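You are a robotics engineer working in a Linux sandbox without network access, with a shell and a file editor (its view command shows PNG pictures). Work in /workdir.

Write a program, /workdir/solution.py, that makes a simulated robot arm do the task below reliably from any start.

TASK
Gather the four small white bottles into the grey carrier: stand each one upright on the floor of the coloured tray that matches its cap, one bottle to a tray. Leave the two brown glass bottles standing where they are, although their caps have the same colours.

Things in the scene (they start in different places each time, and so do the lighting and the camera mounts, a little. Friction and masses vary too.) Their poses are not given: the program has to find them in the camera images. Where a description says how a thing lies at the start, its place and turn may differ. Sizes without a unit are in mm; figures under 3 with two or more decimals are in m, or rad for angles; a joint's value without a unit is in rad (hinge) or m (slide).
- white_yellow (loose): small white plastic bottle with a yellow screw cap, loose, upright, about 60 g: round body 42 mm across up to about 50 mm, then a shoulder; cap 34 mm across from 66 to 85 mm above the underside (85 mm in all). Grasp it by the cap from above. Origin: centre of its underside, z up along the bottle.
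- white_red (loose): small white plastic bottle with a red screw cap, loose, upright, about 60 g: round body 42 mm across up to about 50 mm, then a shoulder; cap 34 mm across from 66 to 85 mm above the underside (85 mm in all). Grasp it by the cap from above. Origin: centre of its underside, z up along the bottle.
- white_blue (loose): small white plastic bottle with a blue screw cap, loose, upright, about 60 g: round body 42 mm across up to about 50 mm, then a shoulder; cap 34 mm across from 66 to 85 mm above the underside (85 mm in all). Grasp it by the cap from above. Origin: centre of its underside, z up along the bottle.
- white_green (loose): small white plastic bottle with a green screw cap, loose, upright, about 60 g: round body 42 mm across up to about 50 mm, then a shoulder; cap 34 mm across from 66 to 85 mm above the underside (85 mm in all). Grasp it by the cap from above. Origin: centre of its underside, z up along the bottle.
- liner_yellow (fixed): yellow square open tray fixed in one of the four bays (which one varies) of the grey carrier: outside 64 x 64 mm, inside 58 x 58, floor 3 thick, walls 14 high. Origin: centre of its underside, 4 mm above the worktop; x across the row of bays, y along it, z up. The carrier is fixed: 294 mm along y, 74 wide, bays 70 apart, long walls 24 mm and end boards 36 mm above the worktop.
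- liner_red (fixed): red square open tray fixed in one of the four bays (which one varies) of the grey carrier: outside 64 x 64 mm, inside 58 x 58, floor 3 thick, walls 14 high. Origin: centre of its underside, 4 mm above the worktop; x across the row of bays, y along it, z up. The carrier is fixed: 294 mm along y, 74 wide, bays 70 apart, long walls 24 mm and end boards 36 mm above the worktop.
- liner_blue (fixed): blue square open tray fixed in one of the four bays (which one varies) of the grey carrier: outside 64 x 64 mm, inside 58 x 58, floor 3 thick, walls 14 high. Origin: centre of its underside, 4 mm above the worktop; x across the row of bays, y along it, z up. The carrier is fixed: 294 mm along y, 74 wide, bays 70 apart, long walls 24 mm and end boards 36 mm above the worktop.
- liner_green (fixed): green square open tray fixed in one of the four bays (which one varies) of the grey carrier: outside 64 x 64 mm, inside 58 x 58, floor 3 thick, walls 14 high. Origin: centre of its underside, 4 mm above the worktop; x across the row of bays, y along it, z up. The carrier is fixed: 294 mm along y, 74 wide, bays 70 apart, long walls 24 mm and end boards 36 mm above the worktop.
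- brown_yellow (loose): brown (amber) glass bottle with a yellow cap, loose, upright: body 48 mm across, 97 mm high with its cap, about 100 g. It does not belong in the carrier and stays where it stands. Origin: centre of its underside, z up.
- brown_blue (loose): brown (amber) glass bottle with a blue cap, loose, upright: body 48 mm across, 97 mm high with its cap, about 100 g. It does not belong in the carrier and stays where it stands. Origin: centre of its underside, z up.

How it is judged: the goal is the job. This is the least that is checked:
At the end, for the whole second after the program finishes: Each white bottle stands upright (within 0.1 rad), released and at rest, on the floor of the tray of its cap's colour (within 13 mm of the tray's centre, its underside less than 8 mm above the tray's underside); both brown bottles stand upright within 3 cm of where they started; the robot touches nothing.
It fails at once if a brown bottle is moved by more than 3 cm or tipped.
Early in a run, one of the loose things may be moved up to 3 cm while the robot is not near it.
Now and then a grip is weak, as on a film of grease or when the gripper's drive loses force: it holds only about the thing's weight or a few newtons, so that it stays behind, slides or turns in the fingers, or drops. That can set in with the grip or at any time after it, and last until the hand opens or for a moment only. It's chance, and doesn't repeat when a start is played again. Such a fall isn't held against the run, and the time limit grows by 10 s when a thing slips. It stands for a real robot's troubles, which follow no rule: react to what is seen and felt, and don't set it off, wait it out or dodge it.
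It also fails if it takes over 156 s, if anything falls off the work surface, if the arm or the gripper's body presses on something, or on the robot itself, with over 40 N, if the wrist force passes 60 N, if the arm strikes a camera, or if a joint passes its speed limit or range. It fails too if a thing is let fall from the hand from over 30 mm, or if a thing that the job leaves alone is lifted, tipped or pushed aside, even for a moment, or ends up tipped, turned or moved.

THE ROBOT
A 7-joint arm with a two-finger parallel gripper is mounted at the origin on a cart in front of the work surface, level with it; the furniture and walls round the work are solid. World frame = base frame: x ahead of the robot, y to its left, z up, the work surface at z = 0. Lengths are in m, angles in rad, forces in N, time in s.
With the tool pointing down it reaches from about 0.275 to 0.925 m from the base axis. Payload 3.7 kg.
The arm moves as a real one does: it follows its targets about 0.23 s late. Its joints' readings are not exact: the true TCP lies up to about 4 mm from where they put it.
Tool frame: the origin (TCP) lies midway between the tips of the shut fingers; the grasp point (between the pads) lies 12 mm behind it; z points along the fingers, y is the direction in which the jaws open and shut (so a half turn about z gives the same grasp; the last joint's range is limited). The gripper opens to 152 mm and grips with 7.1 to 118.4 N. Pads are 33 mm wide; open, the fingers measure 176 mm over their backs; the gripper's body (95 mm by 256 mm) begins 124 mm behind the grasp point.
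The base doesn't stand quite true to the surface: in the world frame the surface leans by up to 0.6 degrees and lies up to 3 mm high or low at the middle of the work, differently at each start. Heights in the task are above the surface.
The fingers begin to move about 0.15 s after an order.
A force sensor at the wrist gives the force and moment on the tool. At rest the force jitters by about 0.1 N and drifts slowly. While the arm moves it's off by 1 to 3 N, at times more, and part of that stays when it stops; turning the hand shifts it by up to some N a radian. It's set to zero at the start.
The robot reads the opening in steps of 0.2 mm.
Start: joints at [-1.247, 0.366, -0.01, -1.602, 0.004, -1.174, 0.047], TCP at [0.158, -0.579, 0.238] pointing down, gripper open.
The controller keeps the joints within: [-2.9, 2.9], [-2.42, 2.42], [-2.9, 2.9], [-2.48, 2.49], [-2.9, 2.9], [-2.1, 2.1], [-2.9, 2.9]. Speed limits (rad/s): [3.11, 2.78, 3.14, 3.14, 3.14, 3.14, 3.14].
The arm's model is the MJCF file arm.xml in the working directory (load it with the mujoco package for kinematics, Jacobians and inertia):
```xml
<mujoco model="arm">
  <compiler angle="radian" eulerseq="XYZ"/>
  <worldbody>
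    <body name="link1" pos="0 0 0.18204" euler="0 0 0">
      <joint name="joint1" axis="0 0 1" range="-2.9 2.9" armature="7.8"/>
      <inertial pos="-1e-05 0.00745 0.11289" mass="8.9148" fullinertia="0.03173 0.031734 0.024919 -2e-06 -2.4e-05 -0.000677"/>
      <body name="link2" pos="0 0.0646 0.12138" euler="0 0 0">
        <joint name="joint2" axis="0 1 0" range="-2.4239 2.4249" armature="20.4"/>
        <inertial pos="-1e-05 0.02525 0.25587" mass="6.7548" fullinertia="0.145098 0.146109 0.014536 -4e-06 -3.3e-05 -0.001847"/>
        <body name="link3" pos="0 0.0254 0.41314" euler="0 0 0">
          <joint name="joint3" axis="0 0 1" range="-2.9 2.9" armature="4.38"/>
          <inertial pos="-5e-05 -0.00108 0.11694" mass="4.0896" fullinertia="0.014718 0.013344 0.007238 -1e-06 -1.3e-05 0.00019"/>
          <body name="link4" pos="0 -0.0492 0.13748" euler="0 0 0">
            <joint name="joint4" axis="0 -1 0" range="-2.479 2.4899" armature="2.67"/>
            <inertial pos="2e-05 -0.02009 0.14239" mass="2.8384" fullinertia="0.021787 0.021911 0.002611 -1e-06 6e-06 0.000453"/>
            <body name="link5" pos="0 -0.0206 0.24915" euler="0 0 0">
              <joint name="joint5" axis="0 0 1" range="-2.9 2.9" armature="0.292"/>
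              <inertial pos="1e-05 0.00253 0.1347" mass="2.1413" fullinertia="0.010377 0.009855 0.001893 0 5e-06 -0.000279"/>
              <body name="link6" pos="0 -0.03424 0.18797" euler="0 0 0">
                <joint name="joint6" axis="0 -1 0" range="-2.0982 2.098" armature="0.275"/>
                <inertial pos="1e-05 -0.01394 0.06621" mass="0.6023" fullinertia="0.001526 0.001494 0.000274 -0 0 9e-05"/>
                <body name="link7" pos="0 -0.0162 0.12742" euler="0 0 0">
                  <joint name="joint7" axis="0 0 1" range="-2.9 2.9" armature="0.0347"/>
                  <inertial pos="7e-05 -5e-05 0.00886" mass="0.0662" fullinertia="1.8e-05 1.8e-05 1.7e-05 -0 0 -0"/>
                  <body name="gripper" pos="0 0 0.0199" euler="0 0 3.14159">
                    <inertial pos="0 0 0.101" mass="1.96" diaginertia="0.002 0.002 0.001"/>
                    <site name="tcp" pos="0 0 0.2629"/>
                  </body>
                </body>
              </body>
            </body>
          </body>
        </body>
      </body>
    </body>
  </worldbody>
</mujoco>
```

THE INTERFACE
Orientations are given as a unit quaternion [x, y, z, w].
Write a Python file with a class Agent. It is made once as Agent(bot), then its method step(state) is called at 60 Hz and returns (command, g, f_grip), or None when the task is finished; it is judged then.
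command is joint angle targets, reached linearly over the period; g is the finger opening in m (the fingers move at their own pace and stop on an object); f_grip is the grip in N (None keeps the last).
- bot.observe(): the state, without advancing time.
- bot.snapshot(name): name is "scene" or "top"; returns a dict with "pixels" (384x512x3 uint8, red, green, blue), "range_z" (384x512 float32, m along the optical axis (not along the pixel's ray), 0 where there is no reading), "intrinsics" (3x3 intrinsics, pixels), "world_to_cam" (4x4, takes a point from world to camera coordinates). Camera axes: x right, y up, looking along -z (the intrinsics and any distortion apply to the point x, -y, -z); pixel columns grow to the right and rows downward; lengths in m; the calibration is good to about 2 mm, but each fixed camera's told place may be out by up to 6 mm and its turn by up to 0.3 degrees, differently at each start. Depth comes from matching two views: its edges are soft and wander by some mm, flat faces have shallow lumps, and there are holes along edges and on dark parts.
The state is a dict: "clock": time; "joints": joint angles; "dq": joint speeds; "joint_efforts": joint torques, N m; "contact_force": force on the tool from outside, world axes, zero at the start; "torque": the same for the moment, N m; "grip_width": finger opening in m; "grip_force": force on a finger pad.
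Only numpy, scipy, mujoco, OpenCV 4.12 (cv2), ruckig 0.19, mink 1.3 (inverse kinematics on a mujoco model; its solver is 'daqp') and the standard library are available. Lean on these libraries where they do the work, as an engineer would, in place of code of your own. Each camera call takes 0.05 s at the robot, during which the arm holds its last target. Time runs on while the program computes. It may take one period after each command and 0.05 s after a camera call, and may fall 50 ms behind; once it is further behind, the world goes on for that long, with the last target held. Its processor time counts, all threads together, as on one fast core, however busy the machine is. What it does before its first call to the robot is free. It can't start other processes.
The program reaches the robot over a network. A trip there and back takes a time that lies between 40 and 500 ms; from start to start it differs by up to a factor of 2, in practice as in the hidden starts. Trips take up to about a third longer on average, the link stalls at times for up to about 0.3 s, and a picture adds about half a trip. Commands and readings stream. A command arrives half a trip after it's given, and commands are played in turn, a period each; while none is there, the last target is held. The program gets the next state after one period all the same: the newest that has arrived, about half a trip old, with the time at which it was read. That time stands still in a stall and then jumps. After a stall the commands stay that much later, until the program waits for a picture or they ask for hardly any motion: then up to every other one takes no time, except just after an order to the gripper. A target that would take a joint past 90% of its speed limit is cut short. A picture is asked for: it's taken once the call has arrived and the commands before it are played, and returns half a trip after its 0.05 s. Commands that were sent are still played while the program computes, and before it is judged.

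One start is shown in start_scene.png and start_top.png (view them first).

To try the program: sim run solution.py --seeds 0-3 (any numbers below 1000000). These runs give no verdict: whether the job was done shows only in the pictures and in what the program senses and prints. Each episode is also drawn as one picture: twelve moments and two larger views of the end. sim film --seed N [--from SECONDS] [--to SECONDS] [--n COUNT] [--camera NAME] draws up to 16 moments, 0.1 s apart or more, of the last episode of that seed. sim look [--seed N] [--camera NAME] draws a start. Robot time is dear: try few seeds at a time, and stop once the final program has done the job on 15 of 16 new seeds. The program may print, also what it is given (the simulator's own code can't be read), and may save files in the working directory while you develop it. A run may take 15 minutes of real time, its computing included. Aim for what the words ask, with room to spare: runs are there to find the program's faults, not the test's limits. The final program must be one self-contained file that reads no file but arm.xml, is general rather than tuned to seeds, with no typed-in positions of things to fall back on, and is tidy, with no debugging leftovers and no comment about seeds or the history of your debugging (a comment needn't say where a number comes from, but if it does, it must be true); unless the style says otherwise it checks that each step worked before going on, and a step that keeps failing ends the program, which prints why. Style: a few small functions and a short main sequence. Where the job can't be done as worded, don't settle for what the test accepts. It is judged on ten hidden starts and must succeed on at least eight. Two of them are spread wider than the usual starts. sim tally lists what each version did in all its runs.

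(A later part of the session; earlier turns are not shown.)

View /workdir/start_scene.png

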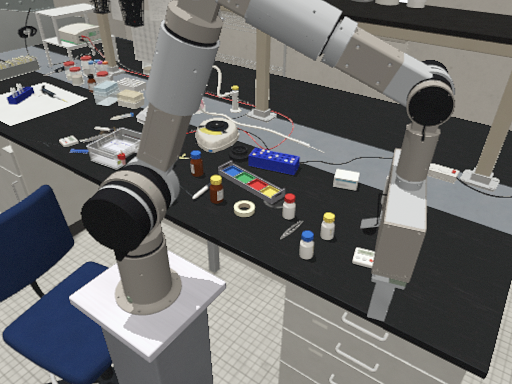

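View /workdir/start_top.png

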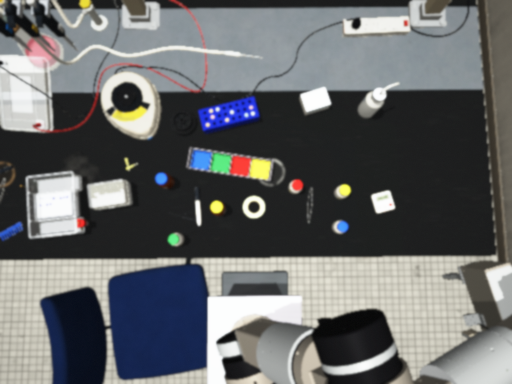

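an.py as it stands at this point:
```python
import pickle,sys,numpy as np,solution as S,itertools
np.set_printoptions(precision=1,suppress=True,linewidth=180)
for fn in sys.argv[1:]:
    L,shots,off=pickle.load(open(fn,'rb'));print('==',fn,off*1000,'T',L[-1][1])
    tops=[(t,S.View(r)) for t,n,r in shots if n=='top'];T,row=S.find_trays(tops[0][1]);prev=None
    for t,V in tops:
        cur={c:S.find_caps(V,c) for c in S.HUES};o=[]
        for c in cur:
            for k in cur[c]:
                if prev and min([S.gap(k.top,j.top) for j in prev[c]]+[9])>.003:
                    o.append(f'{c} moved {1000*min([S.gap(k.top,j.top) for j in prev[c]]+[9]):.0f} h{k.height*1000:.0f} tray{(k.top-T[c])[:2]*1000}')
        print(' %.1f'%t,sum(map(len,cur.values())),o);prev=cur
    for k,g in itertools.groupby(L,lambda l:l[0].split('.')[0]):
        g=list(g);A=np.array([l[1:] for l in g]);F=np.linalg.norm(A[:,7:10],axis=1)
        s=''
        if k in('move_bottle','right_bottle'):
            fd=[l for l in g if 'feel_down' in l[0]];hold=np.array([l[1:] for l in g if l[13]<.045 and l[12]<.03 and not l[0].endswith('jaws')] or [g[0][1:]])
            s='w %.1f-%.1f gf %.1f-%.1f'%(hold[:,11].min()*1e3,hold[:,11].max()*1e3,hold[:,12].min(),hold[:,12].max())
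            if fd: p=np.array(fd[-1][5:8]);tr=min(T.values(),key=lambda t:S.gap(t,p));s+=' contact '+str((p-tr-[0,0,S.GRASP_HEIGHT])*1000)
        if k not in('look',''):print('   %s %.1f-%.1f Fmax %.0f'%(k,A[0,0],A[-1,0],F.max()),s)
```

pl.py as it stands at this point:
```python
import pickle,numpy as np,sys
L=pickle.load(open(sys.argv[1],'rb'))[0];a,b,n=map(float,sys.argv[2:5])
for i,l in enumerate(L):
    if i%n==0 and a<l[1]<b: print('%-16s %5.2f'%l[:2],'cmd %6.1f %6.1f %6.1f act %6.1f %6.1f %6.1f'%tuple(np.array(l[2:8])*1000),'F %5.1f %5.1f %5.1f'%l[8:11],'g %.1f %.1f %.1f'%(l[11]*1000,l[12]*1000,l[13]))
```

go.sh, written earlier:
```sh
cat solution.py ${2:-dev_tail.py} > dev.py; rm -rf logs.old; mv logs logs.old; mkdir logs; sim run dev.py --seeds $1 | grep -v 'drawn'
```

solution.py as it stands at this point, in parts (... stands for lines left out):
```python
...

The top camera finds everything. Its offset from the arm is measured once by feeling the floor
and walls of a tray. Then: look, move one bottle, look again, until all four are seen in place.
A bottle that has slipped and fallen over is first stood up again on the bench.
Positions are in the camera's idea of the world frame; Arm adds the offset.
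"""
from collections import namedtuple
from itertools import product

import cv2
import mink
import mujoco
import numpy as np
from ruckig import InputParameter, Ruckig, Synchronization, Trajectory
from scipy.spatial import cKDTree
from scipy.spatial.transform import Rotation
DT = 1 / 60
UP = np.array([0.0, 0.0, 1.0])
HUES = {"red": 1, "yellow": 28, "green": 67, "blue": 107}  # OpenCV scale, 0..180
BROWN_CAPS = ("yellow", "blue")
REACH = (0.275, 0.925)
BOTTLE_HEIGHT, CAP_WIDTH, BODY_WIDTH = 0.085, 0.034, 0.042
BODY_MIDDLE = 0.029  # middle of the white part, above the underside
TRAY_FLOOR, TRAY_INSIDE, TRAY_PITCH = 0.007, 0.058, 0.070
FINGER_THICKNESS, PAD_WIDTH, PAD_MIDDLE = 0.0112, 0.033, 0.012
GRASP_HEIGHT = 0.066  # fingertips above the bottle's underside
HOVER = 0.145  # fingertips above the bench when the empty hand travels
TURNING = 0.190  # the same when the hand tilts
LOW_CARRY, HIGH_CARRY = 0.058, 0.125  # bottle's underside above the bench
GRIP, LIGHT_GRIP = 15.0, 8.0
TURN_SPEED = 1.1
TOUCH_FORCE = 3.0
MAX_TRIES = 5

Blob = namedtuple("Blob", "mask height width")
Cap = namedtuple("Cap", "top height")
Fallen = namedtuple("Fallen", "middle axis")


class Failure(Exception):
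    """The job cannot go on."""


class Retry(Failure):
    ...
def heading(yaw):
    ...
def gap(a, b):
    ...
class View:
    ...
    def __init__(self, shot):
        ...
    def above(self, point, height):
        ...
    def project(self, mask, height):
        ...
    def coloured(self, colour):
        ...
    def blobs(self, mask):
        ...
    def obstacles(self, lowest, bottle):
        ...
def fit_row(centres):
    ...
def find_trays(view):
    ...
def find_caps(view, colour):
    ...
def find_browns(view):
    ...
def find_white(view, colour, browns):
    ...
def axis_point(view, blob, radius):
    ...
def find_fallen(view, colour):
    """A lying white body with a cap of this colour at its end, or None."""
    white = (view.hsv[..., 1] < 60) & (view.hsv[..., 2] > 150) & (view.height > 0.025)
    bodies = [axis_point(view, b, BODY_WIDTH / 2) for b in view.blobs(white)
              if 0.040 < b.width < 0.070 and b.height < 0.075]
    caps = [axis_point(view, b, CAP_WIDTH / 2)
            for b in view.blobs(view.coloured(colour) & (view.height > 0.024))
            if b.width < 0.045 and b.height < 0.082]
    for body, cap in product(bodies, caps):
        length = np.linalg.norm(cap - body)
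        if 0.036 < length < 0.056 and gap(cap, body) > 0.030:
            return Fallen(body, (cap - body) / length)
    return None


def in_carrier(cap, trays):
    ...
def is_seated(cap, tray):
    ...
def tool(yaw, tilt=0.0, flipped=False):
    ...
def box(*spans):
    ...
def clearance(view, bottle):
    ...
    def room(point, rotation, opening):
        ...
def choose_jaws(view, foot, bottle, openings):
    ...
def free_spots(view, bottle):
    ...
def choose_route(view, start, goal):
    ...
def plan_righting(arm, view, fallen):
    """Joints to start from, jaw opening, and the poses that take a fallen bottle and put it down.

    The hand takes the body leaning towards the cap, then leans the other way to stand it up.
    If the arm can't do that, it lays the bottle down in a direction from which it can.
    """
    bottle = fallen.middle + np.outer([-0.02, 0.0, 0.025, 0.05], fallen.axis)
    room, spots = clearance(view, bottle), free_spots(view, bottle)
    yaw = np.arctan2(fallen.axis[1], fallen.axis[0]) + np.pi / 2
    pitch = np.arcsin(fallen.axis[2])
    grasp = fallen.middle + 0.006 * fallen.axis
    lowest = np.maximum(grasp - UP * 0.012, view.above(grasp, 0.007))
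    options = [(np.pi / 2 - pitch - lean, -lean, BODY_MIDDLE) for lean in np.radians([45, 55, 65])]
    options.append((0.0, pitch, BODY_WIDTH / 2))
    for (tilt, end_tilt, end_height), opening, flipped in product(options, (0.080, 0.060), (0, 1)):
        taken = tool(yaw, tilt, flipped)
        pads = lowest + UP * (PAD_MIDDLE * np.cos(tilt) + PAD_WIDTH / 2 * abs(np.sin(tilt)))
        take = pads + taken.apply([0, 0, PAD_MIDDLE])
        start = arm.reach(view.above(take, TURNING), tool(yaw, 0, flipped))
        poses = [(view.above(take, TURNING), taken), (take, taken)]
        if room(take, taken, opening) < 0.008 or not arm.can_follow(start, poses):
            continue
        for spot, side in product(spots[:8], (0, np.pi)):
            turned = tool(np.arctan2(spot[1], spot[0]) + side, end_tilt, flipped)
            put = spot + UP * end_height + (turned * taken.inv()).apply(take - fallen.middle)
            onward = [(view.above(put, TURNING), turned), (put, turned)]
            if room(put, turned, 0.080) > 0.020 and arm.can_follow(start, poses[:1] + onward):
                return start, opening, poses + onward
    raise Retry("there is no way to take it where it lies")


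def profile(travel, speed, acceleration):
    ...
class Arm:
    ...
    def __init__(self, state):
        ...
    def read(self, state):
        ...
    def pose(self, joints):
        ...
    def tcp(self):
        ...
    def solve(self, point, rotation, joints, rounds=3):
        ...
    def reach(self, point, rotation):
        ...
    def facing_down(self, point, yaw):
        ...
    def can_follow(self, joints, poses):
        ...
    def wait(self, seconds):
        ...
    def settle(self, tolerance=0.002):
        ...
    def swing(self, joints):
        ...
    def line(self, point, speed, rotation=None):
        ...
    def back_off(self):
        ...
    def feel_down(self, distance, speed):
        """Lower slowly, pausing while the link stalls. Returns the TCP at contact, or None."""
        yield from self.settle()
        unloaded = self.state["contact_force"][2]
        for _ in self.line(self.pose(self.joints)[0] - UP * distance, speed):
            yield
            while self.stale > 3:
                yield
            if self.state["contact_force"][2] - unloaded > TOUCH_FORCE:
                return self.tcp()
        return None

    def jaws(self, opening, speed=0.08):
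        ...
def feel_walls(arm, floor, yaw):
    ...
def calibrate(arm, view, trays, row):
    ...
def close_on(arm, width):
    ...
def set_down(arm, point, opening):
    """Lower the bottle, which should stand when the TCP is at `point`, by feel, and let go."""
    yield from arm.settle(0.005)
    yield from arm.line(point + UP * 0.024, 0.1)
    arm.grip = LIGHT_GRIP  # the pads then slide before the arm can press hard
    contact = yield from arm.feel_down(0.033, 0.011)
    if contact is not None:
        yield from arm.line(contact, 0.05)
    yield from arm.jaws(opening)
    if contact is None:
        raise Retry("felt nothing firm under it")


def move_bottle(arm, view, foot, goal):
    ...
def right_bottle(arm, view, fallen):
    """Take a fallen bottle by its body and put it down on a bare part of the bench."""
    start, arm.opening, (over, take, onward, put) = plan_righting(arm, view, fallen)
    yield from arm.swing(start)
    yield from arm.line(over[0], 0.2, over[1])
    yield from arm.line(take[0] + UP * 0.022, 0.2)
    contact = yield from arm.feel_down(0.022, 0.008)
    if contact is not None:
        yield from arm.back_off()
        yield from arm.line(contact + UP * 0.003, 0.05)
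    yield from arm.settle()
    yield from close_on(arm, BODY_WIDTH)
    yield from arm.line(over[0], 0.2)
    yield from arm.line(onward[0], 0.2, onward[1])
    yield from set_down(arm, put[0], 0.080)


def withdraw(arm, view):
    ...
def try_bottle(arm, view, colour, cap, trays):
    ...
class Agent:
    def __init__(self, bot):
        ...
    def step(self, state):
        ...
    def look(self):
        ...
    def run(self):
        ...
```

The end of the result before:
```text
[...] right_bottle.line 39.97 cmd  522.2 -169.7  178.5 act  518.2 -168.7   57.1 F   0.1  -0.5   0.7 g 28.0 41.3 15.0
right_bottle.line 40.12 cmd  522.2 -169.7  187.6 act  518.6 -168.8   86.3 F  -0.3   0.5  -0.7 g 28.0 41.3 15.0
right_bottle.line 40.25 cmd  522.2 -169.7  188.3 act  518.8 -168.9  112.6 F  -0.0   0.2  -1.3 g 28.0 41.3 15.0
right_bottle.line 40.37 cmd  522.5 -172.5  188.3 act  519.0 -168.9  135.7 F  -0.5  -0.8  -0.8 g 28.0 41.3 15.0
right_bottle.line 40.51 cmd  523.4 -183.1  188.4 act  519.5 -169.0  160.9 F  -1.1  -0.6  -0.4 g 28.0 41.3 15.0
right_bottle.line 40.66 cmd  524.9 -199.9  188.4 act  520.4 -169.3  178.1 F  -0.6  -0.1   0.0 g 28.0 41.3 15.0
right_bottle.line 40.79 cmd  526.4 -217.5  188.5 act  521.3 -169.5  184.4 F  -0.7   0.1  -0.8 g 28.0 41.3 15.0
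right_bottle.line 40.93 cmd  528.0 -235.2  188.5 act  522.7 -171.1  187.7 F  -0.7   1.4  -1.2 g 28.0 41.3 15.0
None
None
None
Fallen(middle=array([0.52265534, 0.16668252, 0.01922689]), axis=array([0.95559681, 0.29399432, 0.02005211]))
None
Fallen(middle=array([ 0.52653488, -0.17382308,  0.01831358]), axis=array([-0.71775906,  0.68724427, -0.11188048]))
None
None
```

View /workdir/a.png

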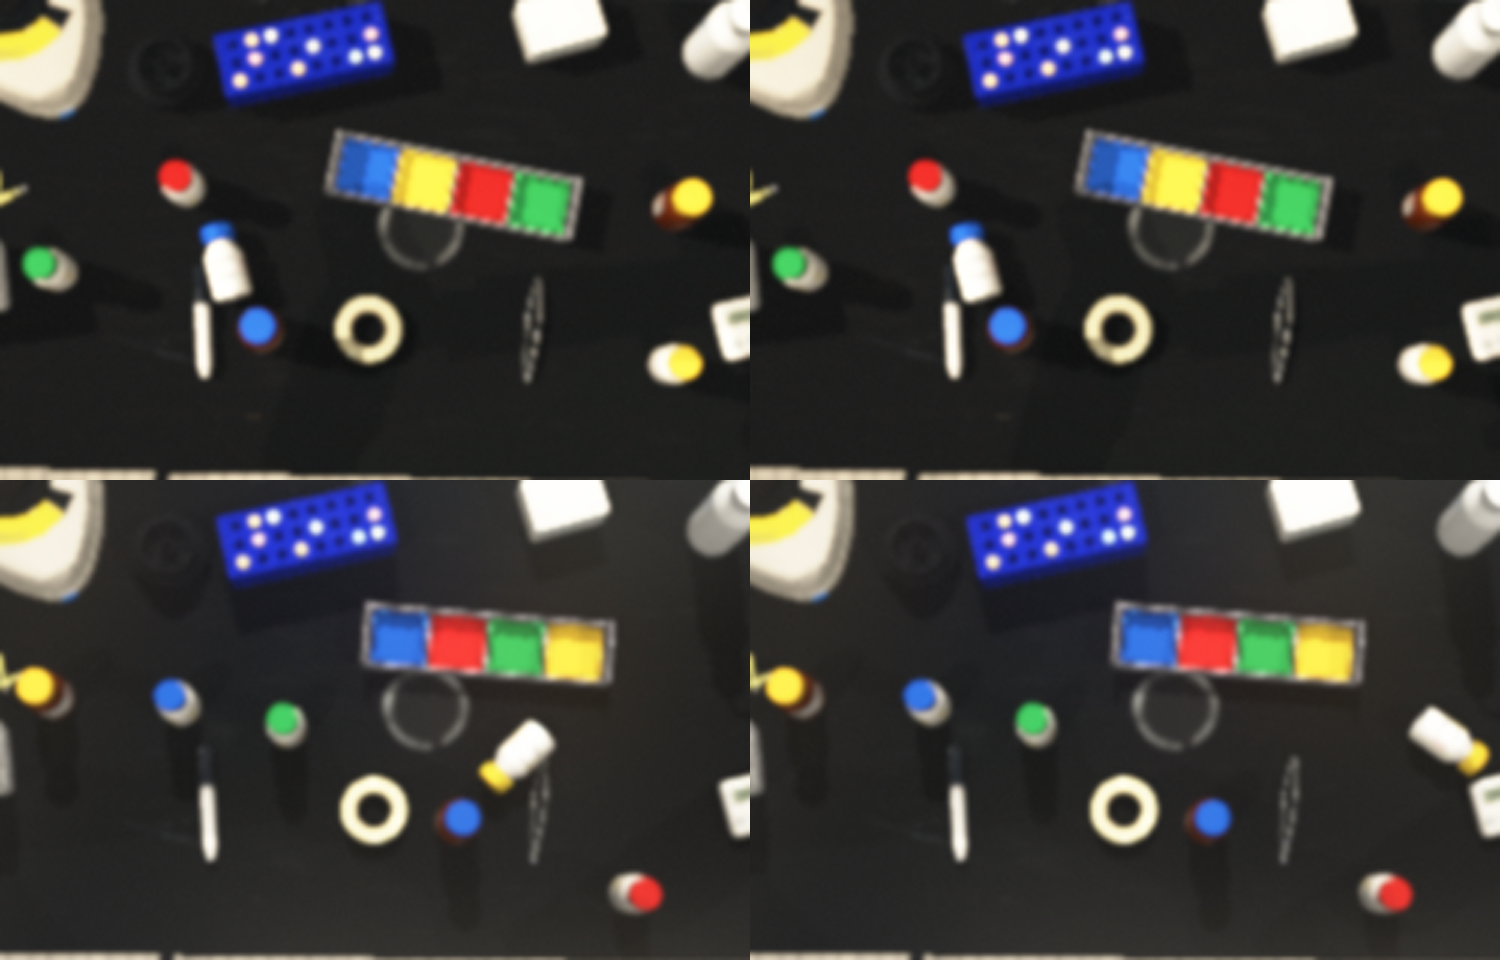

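```bash
cd /workdir; python - <<'E'
s=open('solution.py').read()
def between(a,b,new):
    global s
    i=s.index(a);j=s.index(b,i) if b else len(s);s=s[:i]+new+s[j:]
def rep(a,b):
    global s
    assert s.count(a)==1,a
    s=s.replace(a,b)
rep('''                return self.tcp()
''','''                self.joints = np.array(self.state["joints"])  # stop pressing
                return self.tcp()
''')
rep('''    if contact is not None:
        yield from arm.line(contact, 0.05)
''','')
rep('''    bottle = fallen.middle + np.outer([-0.02, 0.0, 0.025, 0.05], fallen.axis)
''','''    bottle = fallen.spine
''')
rep('"Fallen", "middle axis"','"Fallen", "middle axis spine"')
rep('''            return Fallen(body, (cap - body) / length)
''','''            axis = (cap - body) / length
            middle = np.maximum(body, view.above(body, BODY_WIDTH / 2))
            return Fallen(middle, axis, middle + np.outer([-0.02, 0.0, 0.025, 0.05], axis))
''')
rep('''    bottle = fallen.spine
    room, spots = clearance(view, bottle), free_spots(view, bottle)
''','''    room, spots = clearance(view, fallen.spine), free_spots(view, fallen.spine)
''')
rep('''    grasp = fallen.middle + 0.006 * fallen.axis
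    lowest = np.maximum(grasp - UP * 0.012, view.above(grasp, 0.007))
''','''    # The pads reach only just past the axis, to clear whatever the bottle has rolled against.
    lowest = fallen.middle + 0.006 * fallen.axis - UP * 0.006
''')
rep('''    yield from arm.line(take[0] + UP * 0.022, 0.2)
    contact = yield from arm.feel_down(0.022, 0.008)
''','''    around = view.obstacles(0.0, fallen.spine)
    around = around[gap(around, fallen.middle) < 0.065, 2]
    margin = np.clip(around.max(initial=0.0) - fallen.middle[2] + 0.020, 0.008, 0.030)
    yield from arm.line(take[0] + UP * margin, 0.2)
    contact = yield from arm.feel_down(margin, 0.005)
''')
rep('''            yield
            while self.stale > 3:
                yield
            if self.state["contact_force"][2] - unloaded > TOUCH_FORCE:
''','''            yield
            while self.stale > 3:
                yield
            if self.state["contact_force"][2] - unloaded > TOUCH_FORCE:
''')
rep('''        for _ in self.line(self.pose(self.joints)[0] - UP * distance, speed):
''','''        for _ in chain(self.line(self.pose(self.joints)[0] - UP * distance, speed), self.wait(0.5)):
''')
rep("import product","import chain, product")
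rep("arm.feel_down(0.033, 0.011)","arm.feel_down(0.031, 0.011)")
open('solution.py','w').write(s)
E
sh go.sh 23,27,28,29 drop_tail.py; python an.py logs/* | grep -v 'withdraw'
```

```text
seed 23: ran (145.52 s, 1.26 s of it while the program computed)
  peaks (forces smoothed over 0.04 s; joint_speed as a share of its limit): {'wrist_N': 20.92, 'joint_speed': 0.52}
  printed:
    staged drop 0.072 26.075
    The blue bottle: it slipped from the fingers.
    The blue bottle has fallen over.
    The blue bottle has fallen over.
    The yellow bottle: it slipped from the fingers.
    All four white bottles stand in their trays.
    logs/8512479933.pkl offset [0.9 2.2 0.6]
seed 27: ran (52.84 s, 0.76 s of it while the program computed)
  peaks (forces smoothed over 0.04 s; joint_speed as a share of its limit): {'wrist_N': 20.8, 'joint_speed': 0.58}
  printed:
    staged drop 0.064 26.225
    The green bottle: it slipped from the fingers.
    The green bottle: it is not in sight.
    The green bottle: it is not in sight.
    The green bottle: it is not in sight.
    The green bottle has fallen over.
    Giving up: the green bottle is not in its tray after 5 tries.
    logs/8216331340.pkl offset [-2.6  0.  -1.1]
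seed 28: ran (164.45 s, 1.57 s of it while the program computed)
  peaks (forces smoothed over 0.04 s; joint_speed as a share of its limit): {'wrist_N': 32.48, 'joint_speed': 0.62}
  printed:
    staged drop 0.059 25.9833
    The green bottle: it slipped from the fingers.
    The green bottle has fallen over.
    The green bottle has fallen over.
    The green bottle has fallen over.
    All four white bottles stand in their trays.
    logs/8576148704.pkl offset [ 2.1 -9.5  4.5]
seed 29: ran (112.94 s, 0.84 s of it while the program computed)
  peaks (forces smoothed over 0.04 s; joint_speed as a share of its limit): {'wrist_N': 18.69, 'joint_speed': 0.61}
  printed:
    staged drop 0.109 25.0
    The red bottle: it slipped from the fingers.
    The red bottle has fallen over.
    All four white bottles stand in their trays.
    logs/8402325837.pkl offset [ 3.6 -4.5  2.9]
4 run
== logs/8216331340.pkl [-2.6  0.  -1.1] T 51.1417
 0.0 6 []
 19.9 6 ['red moved 21 h85 tray[-179.   428.6]']
 29.1 5 []
 29.8 5 []
 30.6 5 []
 31.2 5 []
 51.1 5 []
   calibrate 0.0-17.3 Fmax 24 
   move_bottle 19.9-27.1 Fmax 6 w 0.5-26.7 gf 0.0-0.0
   right_bottle 31.2-48.1 Fmax 19 w 20.0-27.7 gf 0.0-0.0 contact [-32.8 103.7 -55. ]
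== logs/8402325837.pkl [ 3.6 -4.5  2.9] T 111.1083
 0.0 6 []
 19.0 6 ['red moved 28 h83 tray[-67.   82.4]']
 28.2 5 []
 51.9 6 ['red moved 9000 h86 tray[-12.6 239.3]']
 66.2 6 ['blue moved 133 h90 tray[-2.5  1.8]']
 80.1 6 ['yellow moved 201 h92 tray[0.8 4.4]']
 95.6 6 ['green moved 199 h93 tray[0.2 1.9]']
 111.1 6 ['red moved 239 h91 tray[1.  1.4]']
   calibrate 0.0-16.5 Fmax 17 
   move_bottle 19.0-25.9 Fmax 6 w 0.5-29.1 gf 0.0-0.0
   right_bottle 28.2-47.3 Fmax 17 w 20.0-27.7 gf 0.0-0.0 contact [-11.2 231.9 -47.9]
   move_bottle 51.9-63.7 Fmax 19 w 80.0-80.0 gf 0.0-0.0 contact [-0.  -0.3  0.6]
   move_bottle 66.2-77.8 Fmax 19 w 59.9-59.9 gf 0.0-0.0 contact [-0.  -0.4  6.7]
   move_bottle 80.1-93.2 Fmax 19 w 59.9-59.9 gf 0.0-0.0 contact [0.  0.1 0.3]
   move_bottle 95.6-108.5 Fmax 19 w 59.9-59.9 gf 0.0-0.0 contact [-0.   0.1  0.1]
== logs/8512479933.pkl [0.9 2.2 0.6] T 143.75
 0.0 6 []
 19.5 6 ['green moved 16 h84 tray[-93.7 575.6]']
 29.2 5 []
 51.1 5 []
 73.2 6 ['blue moved 163 h83 tray[-229.4  279.1]']
 88.2 6 ['red moved 352 h91 tray[1.  4.3]']
 104.2 6 ['blue moved 226 h93 tray[-2.3 -0.5]']
 111.1 6 ['yellow moved 7 h88 tray[-219.4 -288.7]']
 127.0 6 ['yellow moved 305 h91 tray[0.6 3.2]']
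 143.8 6 ['green moved 581 h93 tray[-0.5  1.7]']
   calibrate 0.0-16.9 Fmax 22 
   move_bottle 19.5-27.0 Fmax 6 w 0.5-26.4 gf 0.0-0.0
   right_bottle 29.2-47.2 Fmax 17 w 20.0-29.1 gf 0.0-0.0 contact [-135.3  270.2  -58.9]
   right_bottle 51.1-68.4 Fmax 15 w 80.0-80.0 gf 0.0-0.0 contact [-237.1  281.8  -46.9]
   move_bottle 73.2-85.8 Fmax 17 w 80.0-80.0 gf 0.0-0.0 contact [0.  0.1 0.1]
   move_bottle 88.2-101.7 Fmax 16 w 59.9-59.9 gf 0.0-0.0 contact [ 0.   0.  -0.2]
   move_bottle 104.2-109.4 Fmax 5 w 25.9-28.5 gf 0.0-0.0
   move_bottle 111.1-124.5 Fmax 18 w 20.0-29.1 gf 0.0-0.0 contact [-0.  -0.  -0.9]
   move_bottle 127.0-141.4 Fmax 17 w 59.9-59.9 gf 0.0-0.0 contact [ 0.   0.  -0.1]
== logs/8576148704.pkl [ 2.1 -9.5  4.5] T 162.45
 0.0 6 []
 19.4 6 ['red moved 18 h84 tray[-101.8 -475. ]']
 29.2 5 []
 51.9 5 []
 72.8 5 []
 97.3 6 ['green moved 9000 h85 tray[-204.3   74. ]']
 111.8 6 ['blue moved 88 h92 tray[-3.6  2.1]']
 127.4 6 ['green moved 218 h93 tray[1.7 0.9]']
 145.2 6 ['yellow moved 327 h94 tray[0.5 3.3]']
 162.4 6 ['red moved 482 h91 tray[-2.9 -2.5]']
   calibrate 0.0-16.7 Fmax 34 
   move_bottle 19.4-26.9 Fmax 5 w 0.5-29.1 gf 0.0-0.0
   right_bottle 29.2-49.2 Fmax 32 w 20.0-27.7 gf 0.0-0.0 contact [  50.7 -116.9  -40.9]
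   right_bottle 51.9-69.1 Fmax 16 w 80.0-80.0 gf 0.0-0.0 contact [-114.9   40.4  -59.1]
   right_bottle 72.8-92.8 Fmax 17 w 80.0-80.0 gf 0.0-0.0 contact [-204.    67.7  -47.4]
   move_bottle 97.3-109.4 Fmax 19 w 80.0-80.0 gf 0.0-0.0 contact [ 0.   0.  -0.2]
   move_bottle 111.8-124.8 Fmax 18 w 59.9-59.9 gf 0.0-0.0 contact [-0.   0.2 -0.5]
   move_bottle 127.4-142.6 Fmax 19 w 59.9-59.9 gf 0.0-0.0 contact [-0.   0.1  0.3]
   move_bottle 145.2-159.8 Fmax 19 w 59.9-59.9 gf 0.0-0.0 contact [-0.   0.1 -0.7]
```

```bash
cd /workdir; python pl.py logs/8402325837.pkl 72.5 77.8 10 | cut -c1-150; python - <<'E'
import pickle,cv2,numpy as np,solution as S
ims=[]
for fn,ii in [('logs/8216331340.pkl',[2,3,5,6]),('logs/8576148704.pkl',[2,3,4,5])]:
    sh=[r for _,n,r in pickle.load(open(fn,'rb'))[1] if n=='top']
    I=[cv2.resize(sh[i]['pixels'][95:255,130:380,::-1],None,fx=3,fy=3,interpolation=cv2.INTER_CUBIC) for i in ii]
    ims+=[np.hstack(I[:2]),np.hstack(I[2:])]
    for i in ii:
        V=S.View(sh[i]);f=S.find_fallen(V,'green');print(f and (f.middle.round(3),f.axis.round(2)))
        white = (V.hsv[..., 1] < 60) & (V.hsv[..., 2] > 150) & (V.height > 0.025)
        if not f: print([(round(b.width,3),round(b.height,3),V.project(b.mask,.03).mean(0)[:2].round(3)) for m in (white,V.coloured('green')&(V.height>.024)) for b in V.blobs(m)])
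cv2.imwrite('a.png',np.vstack(ims))
E
rm -rf keep; cp -r logs keep
```

View /workdir/a.png

```text
move_bottle.line 72.60 cmd  479.4 -235.5  125.1 act  481.2 -305.4  128.0 F  -1.9  -0.4  -0.4 g 20.0 33.5 15.0
move_bottle.line 72.79 cmd  479.9 -234.8  125.1 act  481.8 -269.8  128.2 F  -1.5   0.9  -0.1 g 20.0 33.5 15.0
move_bottle.line 72.96 cmd  491.3 -230.3  125.0 act  482.0 -246.8  128.3 F  -0.8   1.4  -0.5 g 20.0 33.5 15.0
move_bottle.line 73.13 cmd  518.7 -219.4  124.9 act  481.6 -237.6  127.1 F  -1.8   0.4  -0.8 g 20.0 33.5 15.0
move_bottle.line 73.29 cmd  549.7 -207.1  124.7 act  483.4 -233.3  126.7 F  -1.3   0.6  -0.2 g 20.0 33.5 15.0
move_bottle.line 73.47 cmd  579.8 -195.2  124.5 act  503.4 -226.2  127.8 F  -1.6  -1.1   0.0 g 20.0 33.5 15.0
move_bottle.line 73.62 cmd  597.4 -188.2  124.4 act  529.2 -215.9  125.7 F  -0.5  -0.6  -1.3 g 20.0 33.5 15.0
move_bottle.set_down.settle 73.78 cmd  599.9 -187.2  124.4 act  557.4 -204.5  124.8 F  -0.9   1.2  -0.7 g 20.0 33.5 15.0
move_bottle.set_down.settle 73.95 cmd  599.9 -187.2  124.4 act  583.2 -193.8  124.2 F   1.1   0.2  -1.7 g 20.0 33.5 15.0
move_bottle.set_down.line 74.12 cmd  599.9 -187.2  124.3 act  595.6 -188.5  123.8 F  -1.1   1.0  -0.8 g 20.0 33.5 15.0
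move_bottle.set_down.line 74.28 cmd  599.9 -187.2  117.5 act  598.7 -187.6  124.5 F  -1.0   0.4  -0.6 g 20.0 33.5 15.0
move_bottle.set_down.line 74.46 cmd  599.9 -187.2  101.9 act  599.5 -187.6  124.7 F  -1.2   0.1  -0.6 g 20.0 33.5 15.0
move_bottle.set_down.line 74.61 cmd  599.9 -187.2   97.3 act  599.1 -187.3  122.9 F  -0.9   0.3  -0.3 g 20.0 33.5 15.0
move_bottle.set_down.feel_down 74.79 cmd  599.9 -187.2   97.3 act  603.7 -188.4  112.8 F  -0.4   0.2   0.3 g 20.0 33.5 15.0
move_bottle.set_down.feel_down 74.97 cmd  599.9 -187.2   97.3 act  600.6 -187.5  100.8 F  -1.2   0.5  -0.6 g 20.0 33.7 8.0
move_bottle.set_down.feel_down 75.11 cmd  599.9 -187.2   96.5 act  600.2 -187.3   98.4 F  -0.8   0.4  -0.6 g 20.0 33.7 8.0
move_bottle.set_down.feel_down 75.28 cmd  599.9 -187.2   94.7 act  600.2 -187.3   97.9 F  -0.7   0.2  -0.5 g 20.0 33.7 8.0
move_bottle.set_down.feel_down 75.46 cmd  599.9 -187.2   92.9 act  600.1 -187.3   97.6 F  -0.6   0.1  -0.1 g 20.0 33.7 8.0
move_bottle.set_down.feel_down 75.62 cmd  599.9 -187.2   91.0 act  600.0 -187.2   96.1 F  -1.4   0.5   0.1 g 20.0 33.7 8.0
move_bottle.set_down.feel_down 75.79 cmd  599.9 -187.2   89.2 act  599.7 -187.5   94.0 F  -1.3   0.5  -0.5 g 20.0 33.7 8.0
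move_bottle.set_down.feel_down 75.96 cmd  599.9 -187.2   87.4 act  599.8 -187.6   92.3 F  -1.3   0.3  -0.4 g 20.0 33.7 8.0
move_bottle.set_down.feel_down 76.13 cmd  599.9 -187.2   85.5 act  599.8 -187.6   90.4 F  -0.9   0.6   0.3 g 20.0 33.7 8.0
move_bottle.set_down.feel_down 76.26 cmd  599.9 -187.2   83.7 act  599.8 -187.6   89.1 F  -1.0   0.8  -0.5 g 20.0 33.7 8.0
move_bottle.set_down.feel_down 76.45 cmd  599.9 -187.2   81.9 act  599.8 -187.6   87.0 F  -1.1   0.3   0.4 g 20.0 33.7 8.0
move_bottle.set_down.feel_down 76.63 cmd  599.9 -187.2   80.0 act  599.8 -187.6   85.0 F  -1.0   0.4   0.1 g 20.0 33.7 8.0
move_bottle.set_down.feel_down 76.79 cmd  599.9 -187.2   78.2 act  599.8 -187.6   83.2 F  -0.7  -0.0  -0.3 g 20.0 33.7 8.0
move_bottle.set_down.feel_down 76.96 cmd  599.9 -187.2   76.4 act  599.8 -187.6   81.4 F  -0.7   0.4  -0.0 g 20.0 33.7 8.0
move_bottle.set_down.jaws 77.12 cmd  599.9 -187.6   79.9 act  600.0 -187.6   79.8 F  -1.3   1.9  10.4 g 35.0 33.7 8.0
move_bottle.set_down.jaws 77.29 cmd  599.9 -187.6   79.9 act  601.2 -187.9   79.4 F  -0.7   4.9  17.9 g 48.2 33.7 8.0
move_bottle.set_down.jaws 77.45 cmd  599.9 -187.6   79.9 act  601.7 -188.0   78.6 F  -0.6   4.7  17.3 g 60.0 33.7 8.0
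move_bottle.set_down.jaws 77.63 cmd  599.9 -187.6   79.9 act  601.1 -188.0   78.2 F  -1.0   0.2   0.4 g 60.0 41.3 0.0
move_bottle.set_down.jaws 77.78 cmd  599.9 -187.6   79.9 act  601.1 -188.0   78.2 F  -1.2   0.5   0.2 g 60.0 52.3 0.0
None
[(np.float64(0.163), np.float64(0.064), array([0.827, 0.42 ])), (np.float64(0.085), np.float64(0.044), array([ 0.835, -0.221])), (np.float64(0.164), np.float64(0.053), array([0.467, 0.679])), (np.float64(0.119), np.float64(0.082), array([0.504, 0.497])), (np.float64(0.052), np.float64(0.04), array([ 0.52 , -0.158])), (np.float64(0.075), np.float64(0.507), array([ 0.2  , -0.848])), (np.float64(0.105), np.float64(0.795), array([-0.046, -0.768])), (np.float64(0.046), np.float64(0.375), array([-0.013,  0.087])), (np.float64(0.064), np.float64(0.387), array([-0.119,  0.011]))]
None
[(np.float64(0.162), np.float64(0.064), array([0.826, 0.42 ])), (np.float64(0.085), np.float64(0.045), array([ 0.836, -0.222])), (np.float64(0.163), np.float64(0.053), array([0.468, 0.678])), (np.float64(0.119), np.float64(0.083), array([0.504, 0.497])), (np.float64(0.049), np.float64(0.04), array([ 0.519, -0.158])), (np.float64(0.02), np.float64(0.049), array([0.49 , 0.099])), (np.float64(0.023), np.float64(0.052), array([0.451, 0.29 ])), (np.float64(0.075), np.float64(0.505), array([ 0.186, -0.845])), (np.float64(0.103), np.float64(0.793), array([-0.056, -0.771])), (np.float64(0.045), np.float64(0.376), array([-0.011,  0.085])), (np.float64(0.012), np.float64(0.742), array([-0.069, -0.154])), (np.float64(0.023), np.float64(0.508), array([-0.103, -0.884]))]
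(array([ 0.52 , -0.157,  0.024]), array([-0.99, -0.17, -0.03]))
None
[(np.float64(0.163), np.float64(0.064), array([0.827, 0.421])), (np.float64(0.084), np.float64(0.044), array([ 0.836, -0.222])), (np.float64(0.052), np.float64(0.041), array([0.603, 0.125])), (np.float64(0.164), np.float64(0.053), array([0.466, 0.678])), (np.float64(0.119), np.float64(0.083), array([0.504, 0.497])), (np.float64(0.071), np.float64(0.502), array([ 0.222, -0.826])), (np.float64(0.016), np.float64(0.404), array([ 0.098, -0.719])), (np.float64(0.114), np.float64(0.799), array([-0.035, -0.746])), (np.float64(0.046), np.float64(0.376), array([-0.014,  0.088])), (np.float64(0.013), np.float64(0.742), array([-0.06 , -0.146])), (np.float64(0.028), np.float64(0.504), array([-0.055, -0.883]))]
(array([0.525, 0.05 , 0.02 ]), array([-0.93,  0.36, -0.04]))
(array([ 0.629, -0.198,  0.02 ]), array([-0.23, -0.97, -0.1 ]))
(array([0.491, 0.098, 0.02 ]), array([ 0.18, -0.98, -0.05]))
None
[(np.float64(0.159), np.float64(0.065), array([0.827, 0.431])), (np.float64(0.085), np.float64(0.046), array([ 0.835, -0.213])), (np.float64(0.021), np.float64(0.066), array([ 0.593, -0.268])), (np.float64(0.161), np.float64(0.053), array([0.462, 0.689])), (np.float64(0.118), np.float64(0.084), array([0.501, 0.508])), (np.float64(0.021), np.float64(0.062), array([ 0.515, -0.345])), (np.float64(0.067), np.float64(0.504), array([ 0.218, -0.829])), (np.float64(0.031), np.float64(0.407), array([ 0.092, -0.712])), (np.float64(0.098), np.float64(0.8), array([-0.059, -0.74 ])), (np.float64(0.048), np.float64(0.375), array([-0.018,  0.095])), (np.float64(0.036), np.float64(0.085), array([0.404, 0.131]))]
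```

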